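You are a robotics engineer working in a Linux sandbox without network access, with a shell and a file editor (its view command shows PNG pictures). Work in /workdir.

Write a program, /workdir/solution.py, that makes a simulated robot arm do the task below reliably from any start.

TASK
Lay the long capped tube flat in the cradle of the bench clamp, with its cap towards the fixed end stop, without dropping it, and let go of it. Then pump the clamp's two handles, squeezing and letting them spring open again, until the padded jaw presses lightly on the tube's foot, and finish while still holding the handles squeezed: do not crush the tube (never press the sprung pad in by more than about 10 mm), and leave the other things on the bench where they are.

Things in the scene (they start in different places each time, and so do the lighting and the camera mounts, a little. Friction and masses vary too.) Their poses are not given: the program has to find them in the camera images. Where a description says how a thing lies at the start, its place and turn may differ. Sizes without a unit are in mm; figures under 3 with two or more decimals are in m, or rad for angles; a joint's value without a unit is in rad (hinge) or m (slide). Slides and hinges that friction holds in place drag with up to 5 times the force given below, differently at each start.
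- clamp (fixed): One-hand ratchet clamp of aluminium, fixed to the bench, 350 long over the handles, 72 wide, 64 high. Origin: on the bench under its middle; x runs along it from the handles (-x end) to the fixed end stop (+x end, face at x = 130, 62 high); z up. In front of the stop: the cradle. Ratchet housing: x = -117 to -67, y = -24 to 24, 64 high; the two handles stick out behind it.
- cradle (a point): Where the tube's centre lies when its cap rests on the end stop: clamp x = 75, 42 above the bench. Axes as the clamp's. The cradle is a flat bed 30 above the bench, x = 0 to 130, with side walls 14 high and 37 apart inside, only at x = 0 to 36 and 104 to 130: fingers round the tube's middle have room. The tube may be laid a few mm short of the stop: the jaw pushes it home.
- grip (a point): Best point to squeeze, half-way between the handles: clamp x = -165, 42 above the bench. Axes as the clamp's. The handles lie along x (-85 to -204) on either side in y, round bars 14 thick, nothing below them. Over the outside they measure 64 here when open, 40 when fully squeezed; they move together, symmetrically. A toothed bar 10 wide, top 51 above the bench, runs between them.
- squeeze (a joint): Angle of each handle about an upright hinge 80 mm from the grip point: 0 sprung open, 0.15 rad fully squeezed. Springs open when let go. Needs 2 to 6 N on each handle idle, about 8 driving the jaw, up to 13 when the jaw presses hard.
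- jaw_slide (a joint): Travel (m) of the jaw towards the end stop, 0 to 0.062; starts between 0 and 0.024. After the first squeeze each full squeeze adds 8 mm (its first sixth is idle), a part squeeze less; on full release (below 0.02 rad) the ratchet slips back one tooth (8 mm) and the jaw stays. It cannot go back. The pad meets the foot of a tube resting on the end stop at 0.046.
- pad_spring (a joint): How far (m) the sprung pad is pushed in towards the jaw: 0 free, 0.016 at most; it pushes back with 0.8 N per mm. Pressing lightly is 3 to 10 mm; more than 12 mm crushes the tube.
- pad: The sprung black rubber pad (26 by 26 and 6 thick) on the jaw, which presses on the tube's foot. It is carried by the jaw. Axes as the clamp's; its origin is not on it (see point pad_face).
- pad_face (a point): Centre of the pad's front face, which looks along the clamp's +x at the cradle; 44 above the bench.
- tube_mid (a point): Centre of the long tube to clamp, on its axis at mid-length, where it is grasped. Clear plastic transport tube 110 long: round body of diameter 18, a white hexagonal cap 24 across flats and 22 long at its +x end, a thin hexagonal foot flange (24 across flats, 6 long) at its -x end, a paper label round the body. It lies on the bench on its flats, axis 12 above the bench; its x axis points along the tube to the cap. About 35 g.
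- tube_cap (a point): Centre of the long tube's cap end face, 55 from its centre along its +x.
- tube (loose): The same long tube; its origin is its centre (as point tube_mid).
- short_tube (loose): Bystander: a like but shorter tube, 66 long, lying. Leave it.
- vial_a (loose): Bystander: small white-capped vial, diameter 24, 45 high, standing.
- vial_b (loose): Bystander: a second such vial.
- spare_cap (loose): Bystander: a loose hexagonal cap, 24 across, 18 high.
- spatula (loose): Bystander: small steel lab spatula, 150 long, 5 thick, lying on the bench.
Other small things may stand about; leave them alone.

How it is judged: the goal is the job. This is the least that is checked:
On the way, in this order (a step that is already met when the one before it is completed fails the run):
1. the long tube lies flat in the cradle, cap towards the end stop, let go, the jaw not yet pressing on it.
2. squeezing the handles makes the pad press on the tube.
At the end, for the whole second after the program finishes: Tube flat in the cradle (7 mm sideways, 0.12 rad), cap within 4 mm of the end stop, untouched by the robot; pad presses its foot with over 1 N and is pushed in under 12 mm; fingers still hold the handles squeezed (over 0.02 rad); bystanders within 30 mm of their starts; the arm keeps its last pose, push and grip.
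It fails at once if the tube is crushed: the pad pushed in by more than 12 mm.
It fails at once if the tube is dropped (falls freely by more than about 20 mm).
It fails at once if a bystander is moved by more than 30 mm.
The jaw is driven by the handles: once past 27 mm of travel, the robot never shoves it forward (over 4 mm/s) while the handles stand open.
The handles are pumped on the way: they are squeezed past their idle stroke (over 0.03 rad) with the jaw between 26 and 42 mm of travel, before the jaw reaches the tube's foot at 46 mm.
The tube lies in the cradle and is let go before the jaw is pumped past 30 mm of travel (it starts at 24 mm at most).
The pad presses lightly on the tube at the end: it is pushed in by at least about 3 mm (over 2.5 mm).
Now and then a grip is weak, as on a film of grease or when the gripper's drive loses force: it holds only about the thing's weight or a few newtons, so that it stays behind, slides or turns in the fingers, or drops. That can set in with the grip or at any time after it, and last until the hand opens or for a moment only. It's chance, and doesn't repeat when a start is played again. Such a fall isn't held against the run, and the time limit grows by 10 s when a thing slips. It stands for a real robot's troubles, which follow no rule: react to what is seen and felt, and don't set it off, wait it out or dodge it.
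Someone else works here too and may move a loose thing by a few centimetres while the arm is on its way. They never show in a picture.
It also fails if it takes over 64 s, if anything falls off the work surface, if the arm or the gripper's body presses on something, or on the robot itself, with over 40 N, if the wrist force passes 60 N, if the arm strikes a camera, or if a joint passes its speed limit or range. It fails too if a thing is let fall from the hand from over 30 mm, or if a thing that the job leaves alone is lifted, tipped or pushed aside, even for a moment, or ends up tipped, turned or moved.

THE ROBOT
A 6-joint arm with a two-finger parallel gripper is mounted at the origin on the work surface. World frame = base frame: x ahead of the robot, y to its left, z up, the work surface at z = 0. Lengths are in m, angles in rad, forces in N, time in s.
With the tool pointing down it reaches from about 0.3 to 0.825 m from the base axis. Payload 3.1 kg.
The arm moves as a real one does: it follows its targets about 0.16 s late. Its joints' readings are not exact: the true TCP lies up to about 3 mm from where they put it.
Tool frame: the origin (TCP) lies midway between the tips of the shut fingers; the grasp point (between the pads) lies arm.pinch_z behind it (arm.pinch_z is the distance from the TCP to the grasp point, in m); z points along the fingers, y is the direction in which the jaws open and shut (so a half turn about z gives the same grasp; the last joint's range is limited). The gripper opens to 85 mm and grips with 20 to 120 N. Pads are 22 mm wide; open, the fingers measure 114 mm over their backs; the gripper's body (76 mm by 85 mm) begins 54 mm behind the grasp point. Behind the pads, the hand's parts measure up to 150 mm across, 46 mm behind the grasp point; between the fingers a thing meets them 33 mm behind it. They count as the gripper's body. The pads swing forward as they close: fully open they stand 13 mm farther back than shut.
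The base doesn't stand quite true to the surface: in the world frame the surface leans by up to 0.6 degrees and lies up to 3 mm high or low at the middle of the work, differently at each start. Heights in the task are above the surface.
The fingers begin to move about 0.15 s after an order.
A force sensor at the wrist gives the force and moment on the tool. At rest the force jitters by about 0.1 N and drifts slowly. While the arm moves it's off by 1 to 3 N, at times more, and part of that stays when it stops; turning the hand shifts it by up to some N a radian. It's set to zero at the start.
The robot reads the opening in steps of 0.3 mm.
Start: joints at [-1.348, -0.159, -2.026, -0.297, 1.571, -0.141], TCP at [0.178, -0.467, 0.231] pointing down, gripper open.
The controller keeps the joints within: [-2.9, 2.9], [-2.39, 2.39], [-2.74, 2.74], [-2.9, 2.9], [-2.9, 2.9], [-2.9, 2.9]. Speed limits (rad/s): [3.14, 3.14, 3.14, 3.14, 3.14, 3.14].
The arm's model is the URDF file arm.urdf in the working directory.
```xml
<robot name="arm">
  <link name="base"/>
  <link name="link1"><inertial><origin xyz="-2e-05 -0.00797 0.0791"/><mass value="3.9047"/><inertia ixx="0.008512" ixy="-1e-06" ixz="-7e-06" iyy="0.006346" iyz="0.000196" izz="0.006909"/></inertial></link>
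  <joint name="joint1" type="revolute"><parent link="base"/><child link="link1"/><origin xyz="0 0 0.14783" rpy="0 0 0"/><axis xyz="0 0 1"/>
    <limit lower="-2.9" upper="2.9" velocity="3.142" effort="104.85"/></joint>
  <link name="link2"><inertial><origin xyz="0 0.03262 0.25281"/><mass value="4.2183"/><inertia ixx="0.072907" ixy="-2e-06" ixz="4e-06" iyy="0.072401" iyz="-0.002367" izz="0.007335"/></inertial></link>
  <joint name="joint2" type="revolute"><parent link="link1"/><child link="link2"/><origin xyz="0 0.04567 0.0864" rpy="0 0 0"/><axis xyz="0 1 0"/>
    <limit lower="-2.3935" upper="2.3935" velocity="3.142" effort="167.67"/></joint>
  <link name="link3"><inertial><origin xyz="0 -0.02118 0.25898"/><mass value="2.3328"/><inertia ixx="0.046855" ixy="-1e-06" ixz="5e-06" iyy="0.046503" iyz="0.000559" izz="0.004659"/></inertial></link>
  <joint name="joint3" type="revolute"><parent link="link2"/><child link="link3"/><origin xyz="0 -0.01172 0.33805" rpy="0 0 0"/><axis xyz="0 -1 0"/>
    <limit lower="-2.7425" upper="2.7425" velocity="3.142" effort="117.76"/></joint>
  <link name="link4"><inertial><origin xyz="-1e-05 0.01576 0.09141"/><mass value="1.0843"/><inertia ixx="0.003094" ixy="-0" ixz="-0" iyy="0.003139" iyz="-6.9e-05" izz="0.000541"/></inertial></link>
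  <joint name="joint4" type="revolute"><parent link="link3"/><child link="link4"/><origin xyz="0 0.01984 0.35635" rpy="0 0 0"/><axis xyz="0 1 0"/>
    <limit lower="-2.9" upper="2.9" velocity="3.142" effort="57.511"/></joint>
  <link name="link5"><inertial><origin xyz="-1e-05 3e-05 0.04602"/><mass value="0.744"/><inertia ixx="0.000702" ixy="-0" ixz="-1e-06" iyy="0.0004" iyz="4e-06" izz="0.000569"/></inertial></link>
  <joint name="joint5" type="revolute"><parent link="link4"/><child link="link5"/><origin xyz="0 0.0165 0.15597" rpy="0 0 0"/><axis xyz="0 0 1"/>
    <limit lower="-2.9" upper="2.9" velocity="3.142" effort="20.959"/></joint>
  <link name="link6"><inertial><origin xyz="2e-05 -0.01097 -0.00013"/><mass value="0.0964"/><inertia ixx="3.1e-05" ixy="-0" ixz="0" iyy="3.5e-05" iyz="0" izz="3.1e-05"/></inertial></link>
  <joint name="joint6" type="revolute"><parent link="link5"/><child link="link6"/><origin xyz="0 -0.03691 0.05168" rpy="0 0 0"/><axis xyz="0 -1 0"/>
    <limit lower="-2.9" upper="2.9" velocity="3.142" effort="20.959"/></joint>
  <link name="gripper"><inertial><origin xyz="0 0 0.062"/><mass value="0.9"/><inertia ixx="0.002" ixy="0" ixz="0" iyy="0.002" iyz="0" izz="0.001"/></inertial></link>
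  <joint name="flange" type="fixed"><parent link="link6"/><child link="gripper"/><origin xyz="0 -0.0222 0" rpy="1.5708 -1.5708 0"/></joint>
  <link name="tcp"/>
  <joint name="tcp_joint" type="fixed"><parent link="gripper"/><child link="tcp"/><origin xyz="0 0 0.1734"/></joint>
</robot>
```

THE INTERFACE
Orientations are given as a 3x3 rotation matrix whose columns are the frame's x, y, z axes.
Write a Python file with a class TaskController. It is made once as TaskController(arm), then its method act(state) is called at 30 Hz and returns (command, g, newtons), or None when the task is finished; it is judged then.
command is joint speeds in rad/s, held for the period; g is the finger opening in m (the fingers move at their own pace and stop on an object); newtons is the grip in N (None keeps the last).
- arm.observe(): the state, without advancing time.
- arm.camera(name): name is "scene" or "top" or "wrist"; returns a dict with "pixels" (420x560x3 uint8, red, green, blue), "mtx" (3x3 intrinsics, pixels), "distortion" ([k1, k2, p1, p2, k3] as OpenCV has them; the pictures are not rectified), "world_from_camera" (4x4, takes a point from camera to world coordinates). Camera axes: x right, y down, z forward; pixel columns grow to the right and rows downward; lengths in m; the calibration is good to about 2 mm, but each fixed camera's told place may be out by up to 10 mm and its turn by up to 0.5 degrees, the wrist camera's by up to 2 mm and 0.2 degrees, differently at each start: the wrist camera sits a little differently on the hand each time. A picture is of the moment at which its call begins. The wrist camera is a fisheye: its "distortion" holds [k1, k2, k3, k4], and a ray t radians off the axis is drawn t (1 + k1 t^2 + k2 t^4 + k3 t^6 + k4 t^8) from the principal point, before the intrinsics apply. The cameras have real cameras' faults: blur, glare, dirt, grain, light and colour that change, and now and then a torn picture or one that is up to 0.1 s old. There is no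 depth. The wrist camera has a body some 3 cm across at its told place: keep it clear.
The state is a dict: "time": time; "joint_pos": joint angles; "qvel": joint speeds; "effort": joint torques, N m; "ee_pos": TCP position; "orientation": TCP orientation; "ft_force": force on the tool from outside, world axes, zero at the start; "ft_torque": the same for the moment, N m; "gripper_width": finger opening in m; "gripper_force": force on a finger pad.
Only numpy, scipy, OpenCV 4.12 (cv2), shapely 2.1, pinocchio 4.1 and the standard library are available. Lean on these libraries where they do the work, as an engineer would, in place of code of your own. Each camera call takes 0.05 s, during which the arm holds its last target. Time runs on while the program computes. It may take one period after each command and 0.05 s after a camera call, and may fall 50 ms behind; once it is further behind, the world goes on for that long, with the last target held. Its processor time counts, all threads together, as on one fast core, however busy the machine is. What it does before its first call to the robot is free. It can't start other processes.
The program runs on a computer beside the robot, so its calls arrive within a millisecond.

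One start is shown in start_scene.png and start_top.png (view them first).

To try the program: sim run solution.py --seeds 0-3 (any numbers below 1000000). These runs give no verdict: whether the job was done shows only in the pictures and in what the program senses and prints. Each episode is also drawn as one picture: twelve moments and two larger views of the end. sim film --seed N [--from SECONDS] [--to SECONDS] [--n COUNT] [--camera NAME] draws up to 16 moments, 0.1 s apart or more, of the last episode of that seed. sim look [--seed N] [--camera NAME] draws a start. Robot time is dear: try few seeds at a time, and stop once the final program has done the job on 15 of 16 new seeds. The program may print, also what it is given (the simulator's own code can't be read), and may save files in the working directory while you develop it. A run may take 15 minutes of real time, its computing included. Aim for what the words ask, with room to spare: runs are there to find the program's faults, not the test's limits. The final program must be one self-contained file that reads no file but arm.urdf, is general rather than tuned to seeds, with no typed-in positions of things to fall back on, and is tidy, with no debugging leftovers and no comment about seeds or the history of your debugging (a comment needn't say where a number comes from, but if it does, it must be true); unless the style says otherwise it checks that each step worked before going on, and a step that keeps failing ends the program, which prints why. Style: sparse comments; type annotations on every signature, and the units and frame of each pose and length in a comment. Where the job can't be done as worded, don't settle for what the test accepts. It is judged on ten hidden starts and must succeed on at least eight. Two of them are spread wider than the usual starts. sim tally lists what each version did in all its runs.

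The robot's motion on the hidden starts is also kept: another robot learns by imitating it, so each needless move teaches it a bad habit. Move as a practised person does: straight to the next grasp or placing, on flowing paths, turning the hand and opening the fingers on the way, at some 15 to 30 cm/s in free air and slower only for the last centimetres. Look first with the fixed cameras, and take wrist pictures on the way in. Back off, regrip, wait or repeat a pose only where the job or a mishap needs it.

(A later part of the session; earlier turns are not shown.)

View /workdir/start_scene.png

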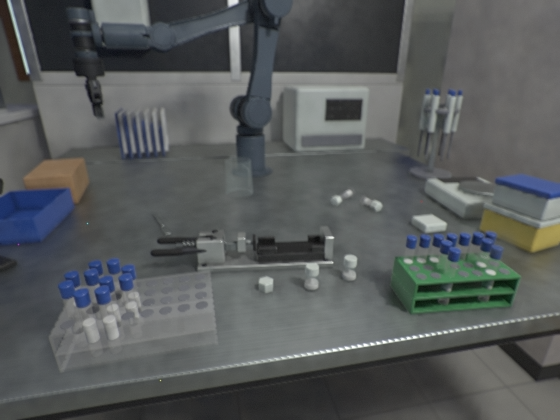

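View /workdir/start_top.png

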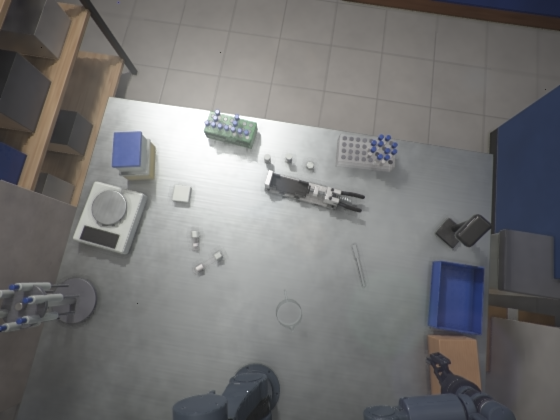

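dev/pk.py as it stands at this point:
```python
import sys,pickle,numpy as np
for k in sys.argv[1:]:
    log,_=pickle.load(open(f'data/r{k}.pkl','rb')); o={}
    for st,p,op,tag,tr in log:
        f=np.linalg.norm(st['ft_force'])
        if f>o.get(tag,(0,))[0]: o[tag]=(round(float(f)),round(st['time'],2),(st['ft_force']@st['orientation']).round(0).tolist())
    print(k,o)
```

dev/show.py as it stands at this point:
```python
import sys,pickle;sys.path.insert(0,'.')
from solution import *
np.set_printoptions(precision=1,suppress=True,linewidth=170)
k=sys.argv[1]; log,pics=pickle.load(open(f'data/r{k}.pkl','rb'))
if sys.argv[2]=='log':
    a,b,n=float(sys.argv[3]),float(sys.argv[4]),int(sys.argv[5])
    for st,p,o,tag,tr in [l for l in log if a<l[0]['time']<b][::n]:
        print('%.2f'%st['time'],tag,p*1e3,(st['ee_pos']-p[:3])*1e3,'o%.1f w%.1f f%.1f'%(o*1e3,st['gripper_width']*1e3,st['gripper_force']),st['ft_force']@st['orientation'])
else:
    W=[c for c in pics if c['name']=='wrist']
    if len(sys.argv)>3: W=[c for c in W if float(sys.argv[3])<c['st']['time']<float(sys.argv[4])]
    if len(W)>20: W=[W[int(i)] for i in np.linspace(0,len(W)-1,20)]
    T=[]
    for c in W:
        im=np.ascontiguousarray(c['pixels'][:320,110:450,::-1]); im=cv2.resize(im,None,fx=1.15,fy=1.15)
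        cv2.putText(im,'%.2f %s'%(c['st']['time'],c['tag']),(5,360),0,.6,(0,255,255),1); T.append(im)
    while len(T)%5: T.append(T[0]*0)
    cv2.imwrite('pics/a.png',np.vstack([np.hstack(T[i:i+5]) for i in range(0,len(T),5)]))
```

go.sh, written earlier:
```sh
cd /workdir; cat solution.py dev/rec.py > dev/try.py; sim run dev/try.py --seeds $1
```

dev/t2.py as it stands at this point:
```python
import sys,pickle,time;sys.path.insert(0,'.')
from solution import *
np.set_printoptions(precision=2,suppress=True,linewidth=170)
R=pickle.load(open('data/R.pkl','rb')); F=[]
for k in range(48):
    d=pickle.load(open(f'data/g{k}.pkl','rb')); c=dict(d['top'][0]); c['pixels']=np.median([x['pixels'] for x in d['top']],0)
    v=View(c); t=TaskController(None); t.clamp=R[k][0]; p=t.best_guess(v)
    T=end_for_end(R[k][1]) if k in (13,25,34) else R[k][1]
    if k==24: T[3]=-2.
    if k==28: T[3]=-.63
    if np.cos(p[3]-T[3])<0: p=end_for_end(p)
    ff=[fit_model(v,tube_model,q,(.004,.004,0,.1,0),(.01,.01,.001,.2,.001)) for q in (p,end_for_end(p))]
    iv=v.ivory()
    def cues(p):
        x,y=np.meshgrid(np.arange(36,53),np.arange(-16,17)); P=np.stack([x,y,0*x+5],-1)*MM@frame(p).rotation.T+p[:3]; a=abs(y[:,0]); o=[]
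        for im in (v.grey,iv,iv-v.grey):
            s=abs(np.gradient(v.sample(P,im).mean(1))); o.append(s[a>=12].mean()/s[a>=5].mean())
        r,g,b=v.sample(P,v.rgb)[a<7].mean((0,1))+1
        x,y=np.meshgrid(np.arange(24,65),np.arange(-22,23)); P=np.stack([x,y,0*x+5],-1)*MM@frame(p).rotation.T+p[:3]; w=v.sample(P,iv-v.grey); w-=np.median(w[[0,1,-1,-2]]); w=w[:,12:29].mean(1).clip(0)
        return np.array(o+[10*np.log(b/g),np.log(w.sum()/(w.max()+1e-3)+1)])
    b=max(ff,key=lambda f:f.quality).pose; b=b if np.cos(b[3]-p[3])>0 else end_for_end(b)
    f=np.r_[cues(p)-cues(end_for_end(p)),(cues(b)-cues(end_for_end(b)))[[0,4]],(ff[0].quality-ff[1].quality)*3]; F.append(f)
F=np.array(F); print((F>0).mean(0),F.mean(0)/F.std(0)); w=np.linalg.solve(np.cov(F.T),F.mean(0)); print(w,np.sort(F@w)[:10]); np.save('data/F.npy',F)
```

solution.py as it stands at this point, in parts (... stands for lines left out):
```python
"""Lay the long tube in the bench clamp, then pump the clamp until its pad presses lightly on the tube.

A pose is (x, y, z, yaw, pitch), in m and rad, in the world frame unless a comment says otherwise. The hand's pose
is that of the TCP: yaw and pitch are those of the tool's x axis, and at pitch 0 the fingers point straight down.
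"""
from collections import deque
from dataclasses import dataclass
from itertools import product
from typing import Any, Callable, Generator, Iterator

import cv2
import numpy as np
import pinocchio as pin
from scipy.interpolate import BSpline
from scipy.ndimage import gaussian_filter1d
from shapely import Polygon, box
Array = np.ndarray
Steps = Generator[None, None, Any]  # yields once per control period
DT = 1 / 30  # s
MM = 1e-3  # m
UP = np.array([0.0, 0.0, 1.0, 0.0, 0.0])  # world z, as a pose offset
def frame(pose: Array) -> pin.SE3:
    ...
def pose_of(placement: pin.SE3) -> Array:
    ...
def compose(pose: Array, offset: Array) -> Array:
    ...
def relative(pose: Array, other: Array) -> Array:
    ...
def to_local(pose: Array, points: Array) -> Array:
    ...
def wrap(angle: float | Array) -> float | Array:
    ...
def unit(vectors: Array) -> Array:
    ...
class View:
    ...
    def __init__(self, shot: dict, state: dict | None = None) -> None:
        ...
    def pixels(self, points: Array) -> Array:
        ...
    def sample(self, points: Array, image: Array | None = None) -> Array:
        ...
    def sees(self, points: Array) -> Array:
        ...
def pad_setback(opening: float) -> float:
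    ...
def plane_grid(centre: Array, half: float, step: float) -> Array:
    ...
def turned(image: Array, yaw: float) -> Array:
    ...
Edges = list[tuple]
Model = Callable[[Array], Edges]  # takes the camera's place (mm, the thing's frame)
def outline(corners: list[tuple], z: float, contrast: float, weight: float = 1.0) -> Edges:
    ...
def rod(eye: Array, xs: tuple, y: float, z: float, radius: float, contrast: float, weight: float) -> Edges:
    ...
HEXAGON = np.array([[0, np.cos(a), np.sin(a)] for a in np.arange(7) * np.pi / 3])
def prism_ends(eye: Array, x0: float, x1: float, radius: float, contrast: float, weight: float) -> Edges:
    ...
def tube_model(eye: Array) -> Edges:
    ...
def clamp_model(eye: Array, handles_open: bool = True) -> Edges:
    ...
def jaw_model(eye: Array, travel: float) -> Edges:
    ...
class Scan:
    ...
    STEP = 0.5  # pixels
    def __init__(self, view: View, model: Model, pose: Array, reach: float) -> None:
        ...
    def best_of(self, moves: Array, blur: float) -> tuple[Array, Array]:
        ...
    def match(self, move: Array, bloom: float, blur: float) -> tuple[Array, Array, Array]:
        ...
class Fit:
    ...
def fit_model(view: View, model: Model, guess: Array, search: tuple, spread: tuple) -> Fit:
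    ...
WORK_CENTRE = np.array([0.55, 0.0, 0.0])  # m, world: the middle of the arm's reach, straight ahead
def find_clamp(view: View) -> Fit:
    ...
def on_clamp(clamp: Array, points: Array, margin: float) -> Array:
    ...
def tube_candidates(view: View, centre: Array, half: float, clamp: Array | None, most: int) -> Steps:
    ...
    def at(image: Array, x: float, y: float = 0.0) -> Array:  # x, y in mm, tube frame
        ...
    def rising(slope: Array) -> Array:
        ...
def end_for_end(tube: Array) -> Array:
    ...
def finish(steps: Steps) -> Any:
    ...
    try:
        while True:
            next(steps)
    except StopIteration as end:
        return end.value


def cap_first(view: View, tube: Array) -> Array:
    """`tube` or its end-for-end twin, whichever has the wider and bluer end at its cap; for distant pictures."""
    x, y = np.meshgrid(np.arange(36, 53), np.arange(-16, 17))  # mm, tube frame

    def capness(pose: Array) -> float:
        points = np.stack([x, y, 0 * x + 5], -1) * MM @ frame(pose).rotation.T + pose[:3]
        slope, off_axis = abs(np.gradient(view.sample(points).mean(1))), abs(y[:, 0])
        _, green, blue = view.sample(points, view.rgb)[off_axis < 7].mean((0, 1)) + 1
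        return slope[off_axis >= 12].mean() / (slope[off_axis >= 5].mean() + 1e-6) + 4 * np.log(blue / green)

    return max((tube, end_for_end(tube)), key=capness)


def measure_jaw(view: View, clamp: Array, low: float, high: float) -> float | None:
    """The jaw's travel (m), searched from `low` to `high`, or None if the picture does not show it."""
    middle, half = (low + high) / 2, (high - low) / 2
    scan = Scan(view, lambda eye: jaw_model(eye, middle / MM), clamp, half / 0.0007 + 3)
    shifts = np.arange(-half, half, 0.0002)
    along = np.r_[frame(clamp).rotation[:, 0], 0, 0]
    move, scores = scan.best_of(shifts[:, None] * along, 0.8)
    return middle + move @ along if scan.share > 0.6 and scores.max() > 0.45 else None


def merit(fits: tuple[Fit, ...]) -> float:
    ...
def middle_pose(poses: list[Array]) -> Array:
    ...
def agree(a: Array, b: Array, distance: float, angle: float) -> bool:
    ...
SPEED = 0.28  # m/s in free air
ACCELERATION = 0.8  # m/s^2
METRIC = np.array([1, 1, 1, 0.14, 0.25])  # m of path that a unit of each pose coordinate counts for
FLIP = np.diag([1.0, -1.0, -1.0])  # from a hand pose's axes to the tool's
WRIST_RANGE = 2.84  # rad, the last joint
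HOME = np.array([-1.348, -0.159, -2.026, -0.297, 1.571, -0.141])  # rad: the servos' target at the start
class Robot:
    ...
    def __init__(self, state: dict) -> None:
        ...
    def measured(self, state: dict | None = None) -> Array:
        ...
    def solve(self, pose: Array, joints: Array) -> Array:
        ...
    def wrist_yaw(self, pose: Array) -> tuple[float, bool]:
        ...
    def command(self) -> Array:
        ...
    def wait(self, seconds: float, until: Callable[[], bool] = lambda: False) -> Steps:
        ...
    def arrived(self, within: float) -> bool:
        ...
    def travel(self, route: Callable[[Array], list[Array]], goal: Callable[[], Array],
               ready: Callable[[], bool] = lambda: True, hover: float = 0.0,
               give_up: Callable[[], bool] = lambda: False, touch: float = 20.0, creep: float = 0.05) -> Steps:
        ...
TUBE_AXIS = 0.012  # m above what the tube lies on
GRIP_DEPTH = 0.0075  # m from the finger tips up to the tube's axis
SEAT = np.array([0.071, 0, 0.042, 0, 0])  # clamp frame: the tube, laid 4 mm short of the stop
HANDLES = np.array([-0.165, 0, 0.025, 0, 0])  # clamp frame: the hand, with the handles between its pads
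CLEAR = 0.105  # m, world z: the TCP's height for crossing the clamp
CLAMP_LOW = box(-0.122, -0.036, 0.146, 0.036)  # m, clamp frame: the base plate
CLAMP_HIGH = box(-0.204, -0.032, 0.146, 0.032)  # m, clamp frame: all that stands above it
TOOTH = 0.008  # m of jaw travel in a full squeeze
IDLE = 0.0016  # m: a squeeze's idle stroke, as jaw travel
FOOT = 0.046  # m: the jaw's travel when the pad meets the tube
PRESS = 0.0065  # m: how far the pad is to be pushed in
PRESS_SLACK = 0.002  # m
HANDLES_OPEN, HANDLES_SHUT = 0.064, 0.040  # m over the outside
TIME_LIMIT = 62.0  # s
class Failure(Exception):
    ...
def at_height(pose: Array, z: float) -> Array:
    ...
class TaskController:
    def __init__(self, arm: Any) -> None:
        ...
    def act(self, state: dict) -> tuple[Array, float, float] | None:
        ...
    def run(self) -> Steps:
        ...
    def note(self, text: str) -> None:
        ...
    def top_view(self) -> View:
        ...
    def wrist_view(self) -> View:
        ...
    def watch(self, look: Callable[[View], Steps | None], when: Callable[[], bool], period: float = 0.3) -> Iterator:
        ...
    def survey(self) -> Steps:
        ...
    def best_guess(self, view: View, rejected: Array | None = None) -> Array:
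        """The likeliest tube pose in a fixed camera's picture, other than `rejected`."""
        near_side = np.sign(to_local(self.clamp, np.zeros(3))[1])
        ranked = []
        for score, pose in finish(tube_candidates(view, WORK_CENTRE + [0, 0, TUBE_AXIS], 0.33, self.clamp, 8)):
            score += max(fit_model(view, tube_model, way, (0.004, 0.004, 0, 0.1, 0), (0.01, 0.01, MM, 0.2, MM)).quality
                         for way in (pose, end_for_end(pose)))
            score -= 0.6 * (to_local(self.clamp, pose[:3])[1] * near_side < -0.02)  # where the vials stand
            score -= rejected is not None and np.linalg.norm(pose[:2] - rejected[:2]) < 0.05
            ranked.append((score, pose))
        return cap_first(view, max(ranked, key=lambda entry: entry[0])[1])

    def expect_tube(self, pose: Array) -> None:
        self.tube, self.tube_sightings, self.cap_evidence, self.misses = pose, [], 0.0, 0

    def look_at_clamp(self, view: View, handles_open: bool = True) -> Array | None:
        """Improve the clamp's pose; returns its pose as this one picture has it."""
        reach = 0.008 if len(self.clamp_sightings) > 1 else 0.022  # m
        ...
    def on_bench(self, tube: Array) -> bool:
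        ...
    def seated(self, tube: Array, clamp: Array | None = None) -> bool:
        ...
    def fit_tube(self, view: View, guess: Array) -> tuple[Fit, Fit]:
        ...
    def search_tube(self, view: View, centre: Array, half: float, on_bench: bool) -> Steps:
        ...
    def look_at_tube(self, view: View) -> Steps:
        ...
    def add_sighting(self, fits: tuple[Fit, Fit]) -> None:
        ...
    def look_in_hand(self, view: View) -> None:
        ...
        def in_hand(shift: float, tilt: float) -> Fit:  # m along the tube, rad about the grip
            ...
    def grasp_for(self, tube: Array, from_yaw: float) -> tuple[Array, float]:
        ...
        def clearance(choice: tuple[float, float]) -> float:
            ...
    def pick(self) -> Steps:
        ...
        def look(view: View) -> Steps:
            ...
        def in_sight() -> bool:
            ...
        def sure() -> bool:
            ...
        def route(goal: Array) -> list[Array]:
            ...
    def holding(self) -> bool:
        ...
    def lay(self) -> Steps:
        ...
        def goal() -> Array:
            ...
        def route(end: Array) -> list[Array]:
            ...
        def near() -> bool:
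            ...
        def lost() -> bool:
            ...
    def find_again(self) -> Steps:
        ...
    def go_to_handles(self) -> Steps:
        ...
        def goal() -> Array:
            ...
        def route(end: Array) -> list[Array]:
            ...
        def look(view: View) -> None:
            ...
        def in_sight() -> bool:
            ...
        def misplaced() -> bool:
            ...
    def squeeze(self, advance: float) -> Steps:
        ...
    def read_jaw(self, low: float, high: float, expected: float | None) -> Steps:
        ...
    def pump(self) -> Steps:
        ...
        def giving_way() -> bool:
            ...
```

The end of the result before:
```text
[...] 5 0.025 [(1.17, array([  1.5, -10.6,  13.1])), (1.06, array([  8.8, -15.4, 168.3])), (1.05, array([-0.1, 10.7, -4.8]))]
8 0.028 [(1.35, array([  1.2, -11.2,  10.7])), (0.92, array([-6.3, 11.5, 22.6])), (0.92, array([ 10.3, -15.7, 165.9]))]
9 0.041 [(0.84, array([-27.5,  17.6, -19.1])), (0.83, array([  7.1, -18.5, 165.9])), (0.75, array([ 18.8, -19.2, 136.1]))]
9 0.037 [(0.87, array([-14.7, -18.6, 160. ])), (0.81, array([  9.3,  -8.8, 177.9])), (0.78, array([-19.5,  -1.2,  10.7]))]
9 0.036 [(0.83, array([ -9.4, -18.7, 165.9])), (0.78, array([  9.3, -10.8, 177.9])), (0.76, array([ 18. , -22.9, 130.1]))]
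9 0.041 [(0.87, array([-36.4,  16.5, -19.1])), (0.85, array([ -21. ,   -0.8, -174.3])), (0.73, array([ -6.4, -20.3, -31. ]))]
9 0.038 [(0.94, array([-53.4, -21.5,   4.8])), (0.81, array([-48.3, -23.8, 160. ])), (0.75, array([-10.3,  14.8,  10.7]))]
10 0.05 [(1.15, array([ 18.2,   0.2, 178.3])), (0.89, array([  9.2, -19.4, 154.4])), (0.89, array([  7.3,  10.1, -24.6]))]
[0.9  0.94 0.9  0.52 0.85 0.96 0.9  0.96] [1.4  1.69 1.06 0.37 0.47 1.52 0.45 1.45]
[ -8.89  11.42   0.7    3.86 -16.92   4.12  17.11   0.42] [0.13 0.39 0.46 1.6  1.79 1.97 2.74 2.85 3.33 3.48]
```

```bash
cd /workdir; python3 - <<'E'
import numpy as np
F=np.load('data/F.npy')
for w in ([0,1,0,0,0,0,0,1],[0,1,0,.4,0,0,0,1],[0,1,0,.6,0,0,0,1.5],[0,1,0,.4,0,0,0,.5]):
    s=F@w; print(w,np.sort(s)[:5].round(2),(s.mean()/s.std()).round(2))
exec(open('dev/ed.py').read())
between("def cap_first(","def measure_jaw",'''def cap_likeness(view: View, tube: Array) -> float:
    """How much the +x end of `tube` looks like the cap, which is wider and less yellow than the label."""
    x, y = np.meshgrid(np.arange(36, 53), np.arange(-16, 17))  # mm, tube frame
    points = np.stack([x, y, 0 * x + 5], -1) * MM @ frame(tube).rotation.T + tube[:3]
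    slope, off_axis = abs(np.gradient(view.sample(points, view.ivory).mean(1))), abs(y[:, 0])
    _, green, blue = view.sample(points, view.rgb)[off_axis < 7].mean((0, 1)) + 1
    return slope[off_axis >= 12].mean() / (slope[off_axis >= 5].mean() + 1e-6) + 4 * np.log(blue / green)


''')
rep("    def ivory(self)","    @cached_property\n    def ivory(self)"); rep("view.ivory()","view.ivory")
rep("from itertools","from functools import cached_property\nfrom itertools")
between("            score += max(fit_model","    def expect_tube",'''            ways = [(fit_model(view, tube_model, way, (0.004, 0.004, 0, 0.1, 0), (0.01, 0.01, MM, 0.2, MM)).quality, way)
                    for way in (pose, end_for_end(pose))]
            score += max(quality for quality, _ in ways)
            score -= 0.6 * (to_local(self.clamp, pose[:3])[1] * near_side < -0.02)  # vials there pass for tubes
            score -= rejected is not None and np.linalg.norm(pose[:2] - rejected[:2]) < 0.05
            ranked.append((score, ways))
        ways = max(ranked, key=lambda entry: entry[0])[1]
        return max(ways, key=lambda way: 3 * way[0] + cap_likeness(view, way[1]))[1]

''')
save()
E
sh dev/go.sh 12-19 | grep -v -e "  jaw [0-9]" -e drawn -e "  held"; python3 dev/pk.py 12 13 14 15 16 17 18 19
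```

```text
[0, 1, 0, 0, 0, 0, 0, 1] [-0.24  0.06  0.13  0.18  0.19] 1.82
[0, 1, 0, 0.4, 0, 0, 0, 1] [-0.24  0.07  0.23  0.28  0.28] 1.93
[0, 1, 0, 0.6, 0, 0, 0, 1.5] [-0.22  0.13  0.24  0.31  0.36] 1.92
[0, 1, 0, 0.4, 0, 0, 0, 0.5] [-0.26  0.01  0.15  0.21  0.23] 1.94
seed 12: ran (15.8 s, 0.57 s of it while the program computed)
  peaks (forces smoothed over 0.04 s; joint_speed as a share of its limit): {'wrist_N': 31.92, 'joint_speed': 0.53}
  printed:
      look 3.52 [ 533.   124.8   12.6 2876.5    0.3] 0.77 0.48 1.0
      look 3.8 [ 533.   124.5   13.3 2882.7    0.7] 0.76 0.49 1.0
      look 4.08 [ 532.9  124.1   13.8 2860.3    0.5] 0.79 0.53 0.94
      look 4.37 [ 532.7  123.7   13.9 2868.5    0.6] 0.79 0.56 0.82
      look 4.65 [ 532.9  124.3   14.5 2870.8    0.6] 0.8 0.54 1.0
      look 4.93 [ 532.8  124.4   14.4 2870.     0.9] 0.81 0.49 1.0
      grasp done [-0.   0.1  7.7  0.1 -0.2] 0.016219 39.74085330963135 [-0.6 -0.1 -0.5]
      lay touched [70.8 -1.4 45.5 -1.7  0.1]
      seat [71.3 -1.4 45.3  7.3 -9.8] 0.82 0.6 1.0
      jaw0 [0.01   0.0094]
     14.4 s: done: the pad is pushed in by about 7.0 mm
    rec 14 clamp [ 654.   65.    2. 1445.    1.]
seed 13: ran (16.99 s, 0.57 s of it while the program computed)
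  peaks (forces smoothed over 0.04 s; joint_speed as a share of its limit): {'wrist_N': 31.32, 'joint_speed': 0.6}; upsets: ['tube was moved 32 mm at 2.6 s']
  printed:
      look 3.38 [  480.2    22.2    12.5 -2658.8    -0.2] 0.72 0.56 1.0
      look 3.58 [  480.4    21.7    12.8 -2656.9    -0.3] 0.78 0.53 1.0
      look 3.86 [  480.1    21.8    13.8 -2653.8    -0.4] 0.79 0.52 1.0
      look 4.14 [  480.3    21.8    13.4 -2654.4    -0.5] 0.75 0.49 0.97
      grasp done [-0.3 -0.3  7.9  0.7  0.6] 0.016219 39.514333605766296 [-0.5  0.3  0.2]
      lay done [70.7  0.5 41.9  1.2  0.3]
      seat [70.7 -0.3 40.5  5.6  0.5] 0.87 0.56 1.0
      jaw0 [0.0092 0.0046 0.0054]
     15.6 s: done: the pad is pushed in by about 7.7 mm
    rec 13 clamp [ 630.  -44.   -0. 1480.   -0.]
seed 14: ran (16.57 s, 0.43 s of it while the program computed)
  peaks (forces smoothed over 0.04 s; joint_speed as a share of its limit): {'wrist_N': 39.81, 'joint_speed': 0.54}
  printed:
      look 2.75 [521.  127.4  11.5 199.4  -0. ] 0.87 0.6 1.0
      look 3.03 [521.2 126.6  10.8 187.3  -0.1] 0.85 0.55 1.0
      look 3.32 [521.2 126.7   8.4 188.3   0. ] 0.77 0.54 1.0
      look 3.6 [520.9 126.2   8.5 201.9  -0.2] 0.8 0.5 1.0
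      look 3.88 [520.9 125.5  10.  198.   -0.1] 0.87 0.51 1.0
      look 4.17 [521.1 125.5  11.1 196.4  -0. ] 0.84 0.5 0.96
      grasp done [ 0.  -0.   8.2  0.1 -0.1] 0.016550000000000002 39.09922957420349 [-1.  -0.1 -0.3]
      7.2 s: the tube touched early: pressing it flat
      lay touched [69.5 -1.1 46.  -2.7  3.1]
      seat [69.5 -1.1 44.1  5.5 -4.1] 0.86 0.53 1.0
      jaw0 [0.0176 0.0168 0.0164]
     15.2 s: done: the pad is pushed in by about 7.2 mm
    rec 15 clamp [ 670.   42.   -1. 1718.    1.]
seed 15: ran (15.37 s, 0.43 s of it while the program computed)
  peaks (forces smoothed over 0.04 s; joint_speed as a share of its limit): {'wrist_N': 26.29, 'joint_speed': 0.63}
  printed:
      look 3.42 [  547.    143.     11.4 -2385.7    -0.3] 0.72 0.55 1.0
      look 3.7 [  546.8   142.9    10.7 -2383.8    -0.6] 0.78 0.48 1.0
      look 3.98 [  546.5   143.     11.5 -2383.2    -0.6] 0.75 0.52 1.0
      grasp done [ 0.5  0.6  7.5 -1.3 -0.4] 0.016219 39.76040840148926 [-0.6 -0.6 -0.2]
      lay touched [71.6 -0.8 46.5  0.5 -0.3]
      seat [ 72.2  -1.9  47.5  12.7 -27.2] 0.85 0.52 1.0
      jaw0 [0.0138 0.0146 0.014 ]
     14.0 s: done: the pad is pushed in by about 8.0 mm
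    rec 12 clamp [ 640.    5.   -4. 1394.   -1.]
seed 16: ran (15.12 s, 0.42 s of it while the program computed)
  peaks (forces smoothed over 0.04 s; joint_speed as a share of its limit): {'wrist_N': 27.22, 'joint_speed': 0.28}; upsets: ['tube was moved 20 mm at 3.4 s']
  printed:
      look 3.27 [ 523.   219.4   13.3 1809.6   -0.3] 0.78 0.54 1.0
      look 3.63 [ 543.4  214.9   11.1 1812.5   -0.2] 0.75 0.56 1.0
      look 3.83 [ 543.1  214.    12.1 1802.3   -0.4] 0.71 0.56 1.0
      look 4.12 [ 542.8  213.7   13.4 1796.9   -0.3] 0.8 0.55 1.0
      look 4.4 [ 542.4  213.4   14.1 1789.5    0.1] 0.72 0.5 1.0
      look 4.77 [ 542.8  213.7   14.2 1805.    -0.7] 0.69 0.53 1.0
      grasp done [-0.8 -0.1  7.6 -1.2 -0.3] 0.016219 39.73424434661865 [-1.1  1.1  0.2]
      lay touched [70.5 -0.7 44.7 -4.   0.9]
      seat [ 70.7  -1.4  45.1   0.6 -13.8] 0.79 0.59 1.0
      jaw0 [0.0168 0.0162 0.0144]
     13.8 s: done: the pad is pushed in by about 7.2 mm
    rec 16 clamp [ 588. -103.    2. 1514.    1.]
seed 17: ran (18.66 s, 0.39 s of it while the program computed)
  peaks (forces smoothed over 0.04 s; joint_speed as a share of its limit): {'wrist_N': 29.3, 'joint_speed': 0.5}
  printed:
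      look 2.33 [ 491.1   32.3   10.2 2884.1   -0.2] 0.63 0.54 1.0
      look 2.61 [ 490.6   31.5    7.7 2863.4   -0.3] 0.6 0.52 1.0
      look 2.89 [ 489.6   30.8    7.5 2838.1   -0.3] 0.65 0.64 1.0
      look 3.17 [ 478.5   34.3   15.3 -467.     0.1] 0.72 0.57 0.85
      look 4.91 [ 488.4   29.7   18.6 2605.8   -0.1] 0.57 0.84 0.82
      look 6.66 [ 477.6   33.    14.1 -434.5    0.3] 0.86 0.55 0.96
      look 6.94 [ 477.8   32.7   14.4 -436.8   -0.3] 0.8 0.54 1.0
      look 7.22 [ 478.    32.4   15.1 -435.8    0.4] 0.8 0.56 1.0
      grasp done [-0.2  0.1  7.6  0.1  0.6] 0.016219 39.507189989089966 [-0.9 -0.3 -0.2]
      lay touched [70.6 -1.  43.2  1.2  1.5]
      seat [71.1 -1.4 50.1  6.3 19.5] 0.85 0.54 0.99
      seat [ 72.5  -1.2  45.7   4.  -14.8] 0.74 0.54 1.0
      jaw0 [0.0074 0.006 ]
     17.3 s: done: the pad is pushed in by about 8.0 mm
    rec 18 clamp [ 645.   30.    1. 1522.   -2.]
seed 18: ran (13.79 s, 0.41 s of it while the program computed)
  peaks (forces smoothed over 0.04 s; joint_speed as a share of its limit): {'wrist_N': 29.31, 'joint_speed': 0.53}; upsets: ['tube was moved 35 mm at 2.9 s']
  printed:
      look 2.59 [ 493.4  115.4   11.9 -179.5   -0.1] 0.77 0.51 1.0
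      look 2.88 [ 492.7  113.8   13.6 -180.1   -0.1] 0.8 0.58 1.0
      look 3.24 [ 523.1  129.    17.1 -170.7   -0.1] 0.82 0.56 1.0
      look 3.44 [ 523.3  129.2   16.2 -174.    -0.2] 0.8 0.52 1.0
      look 3.73 [ 523.6  129.1   14.4 -179.8   -0.3] 0.79 0.46 1.0
      look 4.01 [ 523.4  128.7   14.6 -176.7   -0.4] 0.78 0.45 1.0
      grasp done [-0.1  0.   7.5 -0.1  0.3] 0.016219 39.63571071624756 [-1.1 -1.3 -0.4]
      lay done [71.   0.  42.9  1.2  0.9]
      seat [70.5 -1.6 47.2 14.9 57.5] 0.82 0.52 0.97
      jaw0 [0.0274 0.0256]
      jaw None 54.1 [-14.  -0.  20.]
     12.4 s: done: the pad is pushed in by about 8.0 mm
    rec 17 clamp [ 663.   68.    2. 1405.    0.]
seed 19: ran (15.32 s, 0.51 s of it while the program computed)
  peaks (forces smoothed over 0.04 s; joint_speed as a share of its limit): {'wrist_N': 26.68, 'joint_speed': 0.32}
  printed:
      look 3.12 [533.8 175.6  13.2 976.8  -0.5] 0.74 0.56 1.0
      look 3.41 [534.3 176.   12.  977.4  -0.6] 0.78 0.58 1.0
      look 3.69 [534.1 175.4  11.1 977.   -0.7] 0.77 0.59 1.0
      look 3.98 [534.  175.1  10.9 979.   -0.7] 0.76 0.47 1.0
      look 4.26 [533.7 174.7  11.3 981.6  -1.3] 0.74 0.51 1.0
      look 4.62 [534.6 175.6  14.2 979.5  -0.6] 0.6 0.46 0.97
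      grasp done [ 0.3  0.1  7.9  0.3 -0.5] 0.016550000000000002 39.52508568763733 [-1.3 -0.8  0.1]
      lay done [72.6  0.2 41.6  2.3 -1.7]
      seat [ 72.6   0.1  42.   -2.3 -13.8] 0.88 0.58 1.0
      jaw0 [0.0122 0.0074 0.0068]
     14.0 s: done: the pad is pushed in by about 8.1 mm
    rec 19 clamp [ 624.   55.   -1. 1397.   -1.]
8 run
12 {'pick': (2, 3.5, [-1.0, -1.0, 2.0]), 'lay': (21, 8.3, [-3.0, -10.0, -18.0]), 'go_to_handles': (3, 10.07, [-3.0, 0.0, 1.0]), 'pump': (30, 10.9, [1.0, -23.0, -20.0])}
13 {'pick': (8, 3.51, [-5.0, 7.0, -0.0]), 'lay': (6, 8.56, [-1.0, -0.0, -6.0]), 'go_to_handles': (3, 10.14, [-1.0, 2.0, -0.0]), 'pump': (32, 11.19, [4.0, -20.0, -25.0])}
14 {'pick': (3, 4.55, [-1.0, 1.0, -3.0]), 'lay': (27, 8.02, [-4.0, -15.0, -22.0]), 'go_to_handles': (2, 9.73, [-1.0, 1.0, -1.0]), 'pump': (32, 14.25, [-0.0, -16.0, -27.0])}
15 {'pick': (4, 0.82, [0.0, 4.0, -2.0]), 'lay': (40, 7.75, [-3.0, -23.0, -32.0]), 'go_to_handles': (9, 8.88, [-8.0, -2.0, -1.0]), 'pump': (34, 15.08, [6.0, -20.0, -28.0])}
16 {'pick': (5, 0.8, [1.0, 5.0, -1.0]), 'lay': (22, 8.08, [2.0, -13.0, -18.0]), 'go_to_handles': (3, 9.12, [3.0, 0.0, -1.0]), 'pump': (31, 10.68, [4.0, -21.0, -22.0])}
17 {'pick': (4, 2.99, [-1.0, -4.0, 0.0]), 'lay': (11, 7.36, [-1.0, -3.0, -11.0]), 'go_to_handles': (4, 8.91, [4.0, 1.0, 1.0]), 'pump': (33, 9.96, [-1.0, -24.0, -23.0])}
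18 {'pick': (9, 2.39, [-1.0, -9.0, -1.0]), 'lay': (15, 10.88, [-2.0, -8.0, -13.0]), 'go_to_handles': (3, 11.38, [-2.0, -1.0, 2.0]), 'pump': (32, 13.47, [2.0, -24.0, -21.0])}
19 {'pick': (7, 0.93, [-1.0, 7.0, 0.0]), 'lay': (5, 5.26, [0.0, -0.0, -5.0]), 'go_to_handles': (3, 9.34, [-3.0, -1.0, 1.0]), 'pump': (31, 10.18, [-1.0, -23.0, -20.0])}
```

```bash
cd /workdir; python3 dev/show.py 15 log 6.85 7.95 1 | cut -c1-150; python3 dev/show.py 18 log 2.8 7 6| cut -c1-90; python3 dev/show.py 18 pic 0 8; python3 - <<'E'
import pickle,numpy as np
for k in range(12,20):
    log,pics=pickle.load(open(f'data/r{k}.pkl','rb')); print(k,[(c['tag'][0],round(c['clamp'][2]*1e3,1)) for c in pics if c['name']=='wrist'][1::2])
E
```

View /workdir/pics/a.png

```text
6.92 lay [ 659.1  109.5   44.9 1727.6    0.2] [-0.9 -0.7  7.1] o0.0 w16.2 f41.0 [0.4 0.3 1.4]
6.95 lay [ 659.2  109.7   43.  1728.5    0.2] [-1.4 -0.1  6.6] o0.0 w16.2 f41.0 [ 0.6 -0.2  1.7]
6.98 lay [ 659.3  109.8   41.4 1729.3    0.1] [-1.4  0.3  6.8] o0.0 w16.2 f41.0 [ 1.  -0.1  0.7]
7.02 lay [ 659.3  110.    39.8 1730.     0.1] [-1.1  0.6  7.1] o0.0 w16.2 f41.0 [0.5 0.  0.2]
7.05 lay [ 659.3  110.1   38.2 1730.5    0.1] [-0.8  0.6  7.5] o0.0 w16.2 f41.0 [0.4 0.  0.4]
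7.08 lay [ 659.4  110.2   36.5 1731.     0.1] [-0.6  0.5  7.7] o0.0 w16.2 f41.0 [0.4 0.2 0.5]
7.12 lay [ 659.4  110.4   34.6 1731.3    0.1] [-0.4  0.2  8. ] o0.0 w16.2 f41.0 [0.2 0.1 0.4]
7.15 lay [ 659.4  110.6   32.8 1731.6    0.1] [-0.2 -0.1  8.5] o0.0 w16.2 f41.4 [-0.6 -0.7 -1.8]
7.18 lay [ 659.4  110.7   30.9 1731.7    0.1] [ 0.3 -0.4  9.4] o0.0 w16.2 f41.7 [-0.7 -2.5 -4.4]
7.22 lay [ 659.4  110.7   39.6 1731.8    0.1] [ 0.8 -0.5 -0.1] o0.0 w16.2 f42.0 [-1.3 -4.2 -7.6]
7.25 lay [ 659.4  110.7   38.7 1731.8    0.1] [ 1.2 -1.1 -0.4] o0.0 w16.2 f42.1 [-2.2 -2.1 -6.8]
7.28 lay [ 659.4  110.7   37.9 1731.8    0.1] [ 1.3 -1.5 -0.8] o0.0 w16.2 f42.0 [-4.1  0.2 -6. ]
7.32 lay [ 659.4  110.7   37.2 1731.8    0.1] [ 1.2 -1.7 -0.3] o0.0 w16.2 f41.9 [-2.4 -0.4 -4.9]
7.35 lay [ 659.4  110.7   36.5 1731.8    0.1] [ 1.5 -1.1  1.1] o0.0 w16.2 f41.8 [-1.3 -0.5 -5.7]
7.38 lay [ 659.4  110.7   35.8 1731.8    0.1] [ 1.4 -0.9  1.7] o0.0 w16.2 f41.8 [-1.8  1.3 -5.2]
7.42 lay [ 659.4  110.7   35.1 1731.8    0.1] [ 1.3 -1.1  2. ] o0.0 w16.2 f41.9 [-1.1  1.4 -4.6]
7.45 lay [ 659.4  110.7   34.4 1731.9    0.1] [ 1.3 -1.   2.9] o0.0 w16.2 f41.8 [-1.1  0.  -4.7]
7.48 lay [ 659.4  110.7   33.7 1731.9    0.1] [ 1.4 -0.9  3.8] o0.0 w16.2 f41.8 [-2.1 -0.3 -5.3]
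7.52 lay [ 659.4  110.7   33.  1731.9    0.1] [ 1.3 -1.   4.3] o0.0 w16.2 f41.9 [-1.4  0.7 -4.7]
7.55 lay [ 659.4  110.7   32.3 1731.9    0.1] [ 1.3 -1.   4.9] o0.0 w16.2 f41.9 [-2.1  1.4 -5.3]
7.58 lay [ 659.4  110.7   31.6 1731.9    0.1] [ 1.3 -1.   5.5] o0.0 w16.2 f41.9 [-2.7  1.6 -6.4]
7.62 lay [ 659.4  110.7   30.9 1731.9    0.1] [ 1.1 -1.2  5.6] o0.0 w16.2 f42.0 [-3.  -0.3 -6.7]
7.65 lay [ 659.4  110.7   30.9 1731.9    0.1] [ 1.1 -1.3  5.3] o0.0 w16.2 f42.4 [ -2.7  -4.7 -11.5]
7.68 lay [ 659.4  110.7   30.9 1731.9    0.1] [ 1.2 -1.3  5.2] o0.0 w16.2 f43.6 [ -3.6 -13.3 -21.9]
7.72 lay [ 659.4  110.7   36.9 1731.9    0.1] [ 1.3 -1.3 -1. ] o36.0 w16.2 f44.7 [ -2.8 -19.2 -29.7]
7.75 lay [ 659.4  110.7   36.9 1731.9    0.1] [ 1.4 -1.3 -1. ] o36.0 w16.2 f44.7 [ -2.7 -23.4 -32.1]
7.78 lay [ 659.4  110.7   36.9 1731.9    0.1] [ 1.4 -1.3 -1. ] o36.0 w16.2 f44.7 [ -3.2 -23.4 -31.7]
7.82 lay [ 659.4  110.7   36.9 1731.9    0.1] [ 1.4 -1.3 -1. ] o36.0 w16.2 f44.7 [ -2.6 -23.8 -31.9]
7.85 lay [ 659.4  110.7   36.9 1731.9    0.1] [ 1.4 -1.3 -1.1] o36.0 w16.2 f44.7 [ -3.2 -23.7 -32. ]
7.88 lay [ 659.4  110.7   36.9 1731.9    0.1] [ 1.6 -1.2 -1.3] o36.0 w17.5 f6.7 [-2.4 -1.5 -9.7]
7.92 lay [ 659.4  110.7   37.8 1731.9    0.1] [-0.4 -0.6 -5.1] o36.0 w22.2 f0.0 [ 0.3 -1.5  1.6]
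2.81 pick [ 458.4  -19.8  160.7 -312.9    0.9] [-24.8 -28.5  14.8] o40.0 w40.1 f0.0 [-0.5 
3.06 pick [ 480.1   14.3  125.9 -288.5    0.5] [-18.6 -27.6  28.3] o40.0 w40.1 f0.0 [ 0.3 
3.31 pick [ 487.3   26.    95.1 -141.6    0.3] [-5.9 -3.5 22.5] o40.0 w40.1 f0.0 [-0.2  0.
3.51 pick [488.8  28.6  83.1 164.2   0.3] [-2.1 -0.3 10.9] o40.0 w40.1 f0.0 [ 0.2 -0.2  0.
3.71 pick [489.7  30.1  72.3 479.3   0.2] [-1.4  0.6 10.2] o40.0 w40.1 f0.0 [ 0.2 -0.3 -0.
3.91 pick [490.3  31.1  62.3 794.7   0.2] [-1.   1.4  9.5] o40.0 w40.1 f0.0 [-0.2  0.4  0.
4.11 pick [ 490.4   31.4   61.8 1108.8    0.1] [-1.   2.   1.3] o40.0 w40.1 f0.0 [-0.6  0.
4.31 pick [ 490.5   31.7   62.4 1422.9    0.1] [-0.7  2.1  0.3] o40.0 w40.1 f0.0 [-0.3  0.
4.51 pick [ 490.6   31.9   62.9 1737.     0. ] [-0.8  2.1 -0.1] o40.0 w40.1 f0.0 [-1.3 -0.
4.71 pick [ 490.6   32.2   63.4 2051.2   -0. ] [-0.9  2.  -0.6] o40.0 w40.1 f0.0 [-0.8  1.
4.91 pick [ 490.7   32.4   63.9 2365.4   -0. ] [-1.6  2.1 -1.7] o40.0 w40.1 f0.0 [-0.9  0.
5.16 pick [ 489.5   32.4   63.3 2201.2   -0. ] [-0.5  2.3 -0.8] o40.0 w40.1 f0.0 [-0.9 -0.
5.36 pick [ 487.9   32.4   62.1 1894.3    0. ] [1.2 2.3 0.9] o40.0 w40.1 f0.0 [-1.2 -0.2 -
5.56 pick [ 486.2   32.3   60.9 1580.8    0.1] [ 0.2  2.6 -0.1] o40.0 w40.1 f0.0 [-1.3 -0.
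5.76 pick [ 484.6   32.3   59.9 1267.     0.2] [0.4 2.7 0. ] o40.0 w40.1 f0.0 [-0.5 -0.1  
5.96 pick [483.   32.2  58.9 953.1   0.2] [0.4 2.9 0. ] o40.0 w40.1 f0.0 [-0.6  0.4 -1. ]
6.16 pick [481.4  32.2  58.  639.3   0.3] [ 0.4  3.  -0.1] o40.0 w40.1 f0.0 [-0.9  0.9  0.
6.36 pick [479.7  32.2  57.2 325.5   0.3] [ 0.3  3.2 -0.2] o40.0 w40.1 f0.0 [-0.1  0.8 -0.
6.56 pick [478.1  32.1  56.6  11.6   0.4] [ 0.3  3.4 -0.3] o40.0 w40.1 f0.0 [-0.4  0.   0.
6.81 pick [ 476.8   32.1   56.3 -292.8    0.4] [-0.1  3.5 -0.7] o40.0 w40.1 f0.0 [-0.8  0.
12 [('p', np.float64(-4.0)), ('l', np.float64(-6.1)), ('l', np.float64(-6.0)), ('g', np.float64(-5.8)), ('g', np.float64(-5.6)), ('p', np.float64(-4.1)), ('p', np.float64(-4.1)), ('p', np.float64(-4.2))]
13 [('p', np.float64(0.8)), ('p', np.float64(0.8)), ('l', np.float64(0.8)), ('l', np.float64(0.7)), ('g', np.float64(0.6)), ('g', np.float64(0.4)), ('p', np.float64(-1.3)), ('p', np.float64(-0.5)), ('p', np.float64(-0.5)), ('p', np.float64(-0.5))]
14 [('p', np.float64(-0.5)), ('p', np.float64(-0.5)), ('p', np.float64(-0.5)), ('l', np.float64(-0.4)), ('l', np.float64(-0.5)), ('g', np.float64(-0.5)), ('g', np.float64(-0.5)), ('p', np.float64(-0.6)), ('p', np.float64(1.5)), ('p', np.float64(1.5))]
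15 [('p', np.float64(-1.2)), ('p', np.float64(-0.1)), ('p', np.float64(-1.1)), ('l', np.float64(-1.8)), ('l', np.float64(-1.8)), ('g', np.float64(-1.9)), ('g', np.float64(-1.9)), ('p', np.float64(-2.1)), ('p', np.float64(-1.3)), ('p', np.float64(-1.3)), ('p', np.float64(-1.3)), ('p', np.float64(-1.3))]
16 [('p', np.float64(0.2)), ('p', np.float64(0.2)), ('p', np.float64(0.2)), ('l', np.float64(0.2)), ('l', np.float64(0.2)), ('g', np.float64(0.2)), ('g', np.float64(0.3)), ('p', np.float64(0.7)), ('p', np.float64(2.6)), ('p', np.float64(2.6))]
17 [('p', np.float64(6.6)), ('p', np.float64(4.6)), ('p', np.float64(3.8)), ('l', np.float64(2.9)), ('l', np.float64(2.9)), ('g', np.float64(2.9)), ('g', np.float64(3.0)), ('p', np.float64(2.1)), ('p', np.float64(1.6)), ('p', np.float64(1.5))]
18 [('p', np.float64(3.0)), ('p', np.float64(3.0)), ('p', np.float64(2.8)), ('p', np.float64(2.5)), ('l', np.float64(2.2)), ('l', np.float64(2.1)), ('g', np.float64(1.9)), ('g', np.float64(1.8)), ('p', np.float64(1.1)), ('p', np.float64(0.6)), ('p', np.float64(0.7))]
19 [('p', np.float64(0.2)), ('p', np.float64(0.5)), ('p', np.float64(0.4)), ('l', np.float64(0.1)), ('l', np.float64(0.0)), ('g', np.float64(-0.1)), ('g', np.float64(-0.1)), ('p', np.float64(-2.0)), ('p', np.float64(-0.7)), ('p', np.float64(-0.5)), ('p', np.float64(-0.4))]
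```

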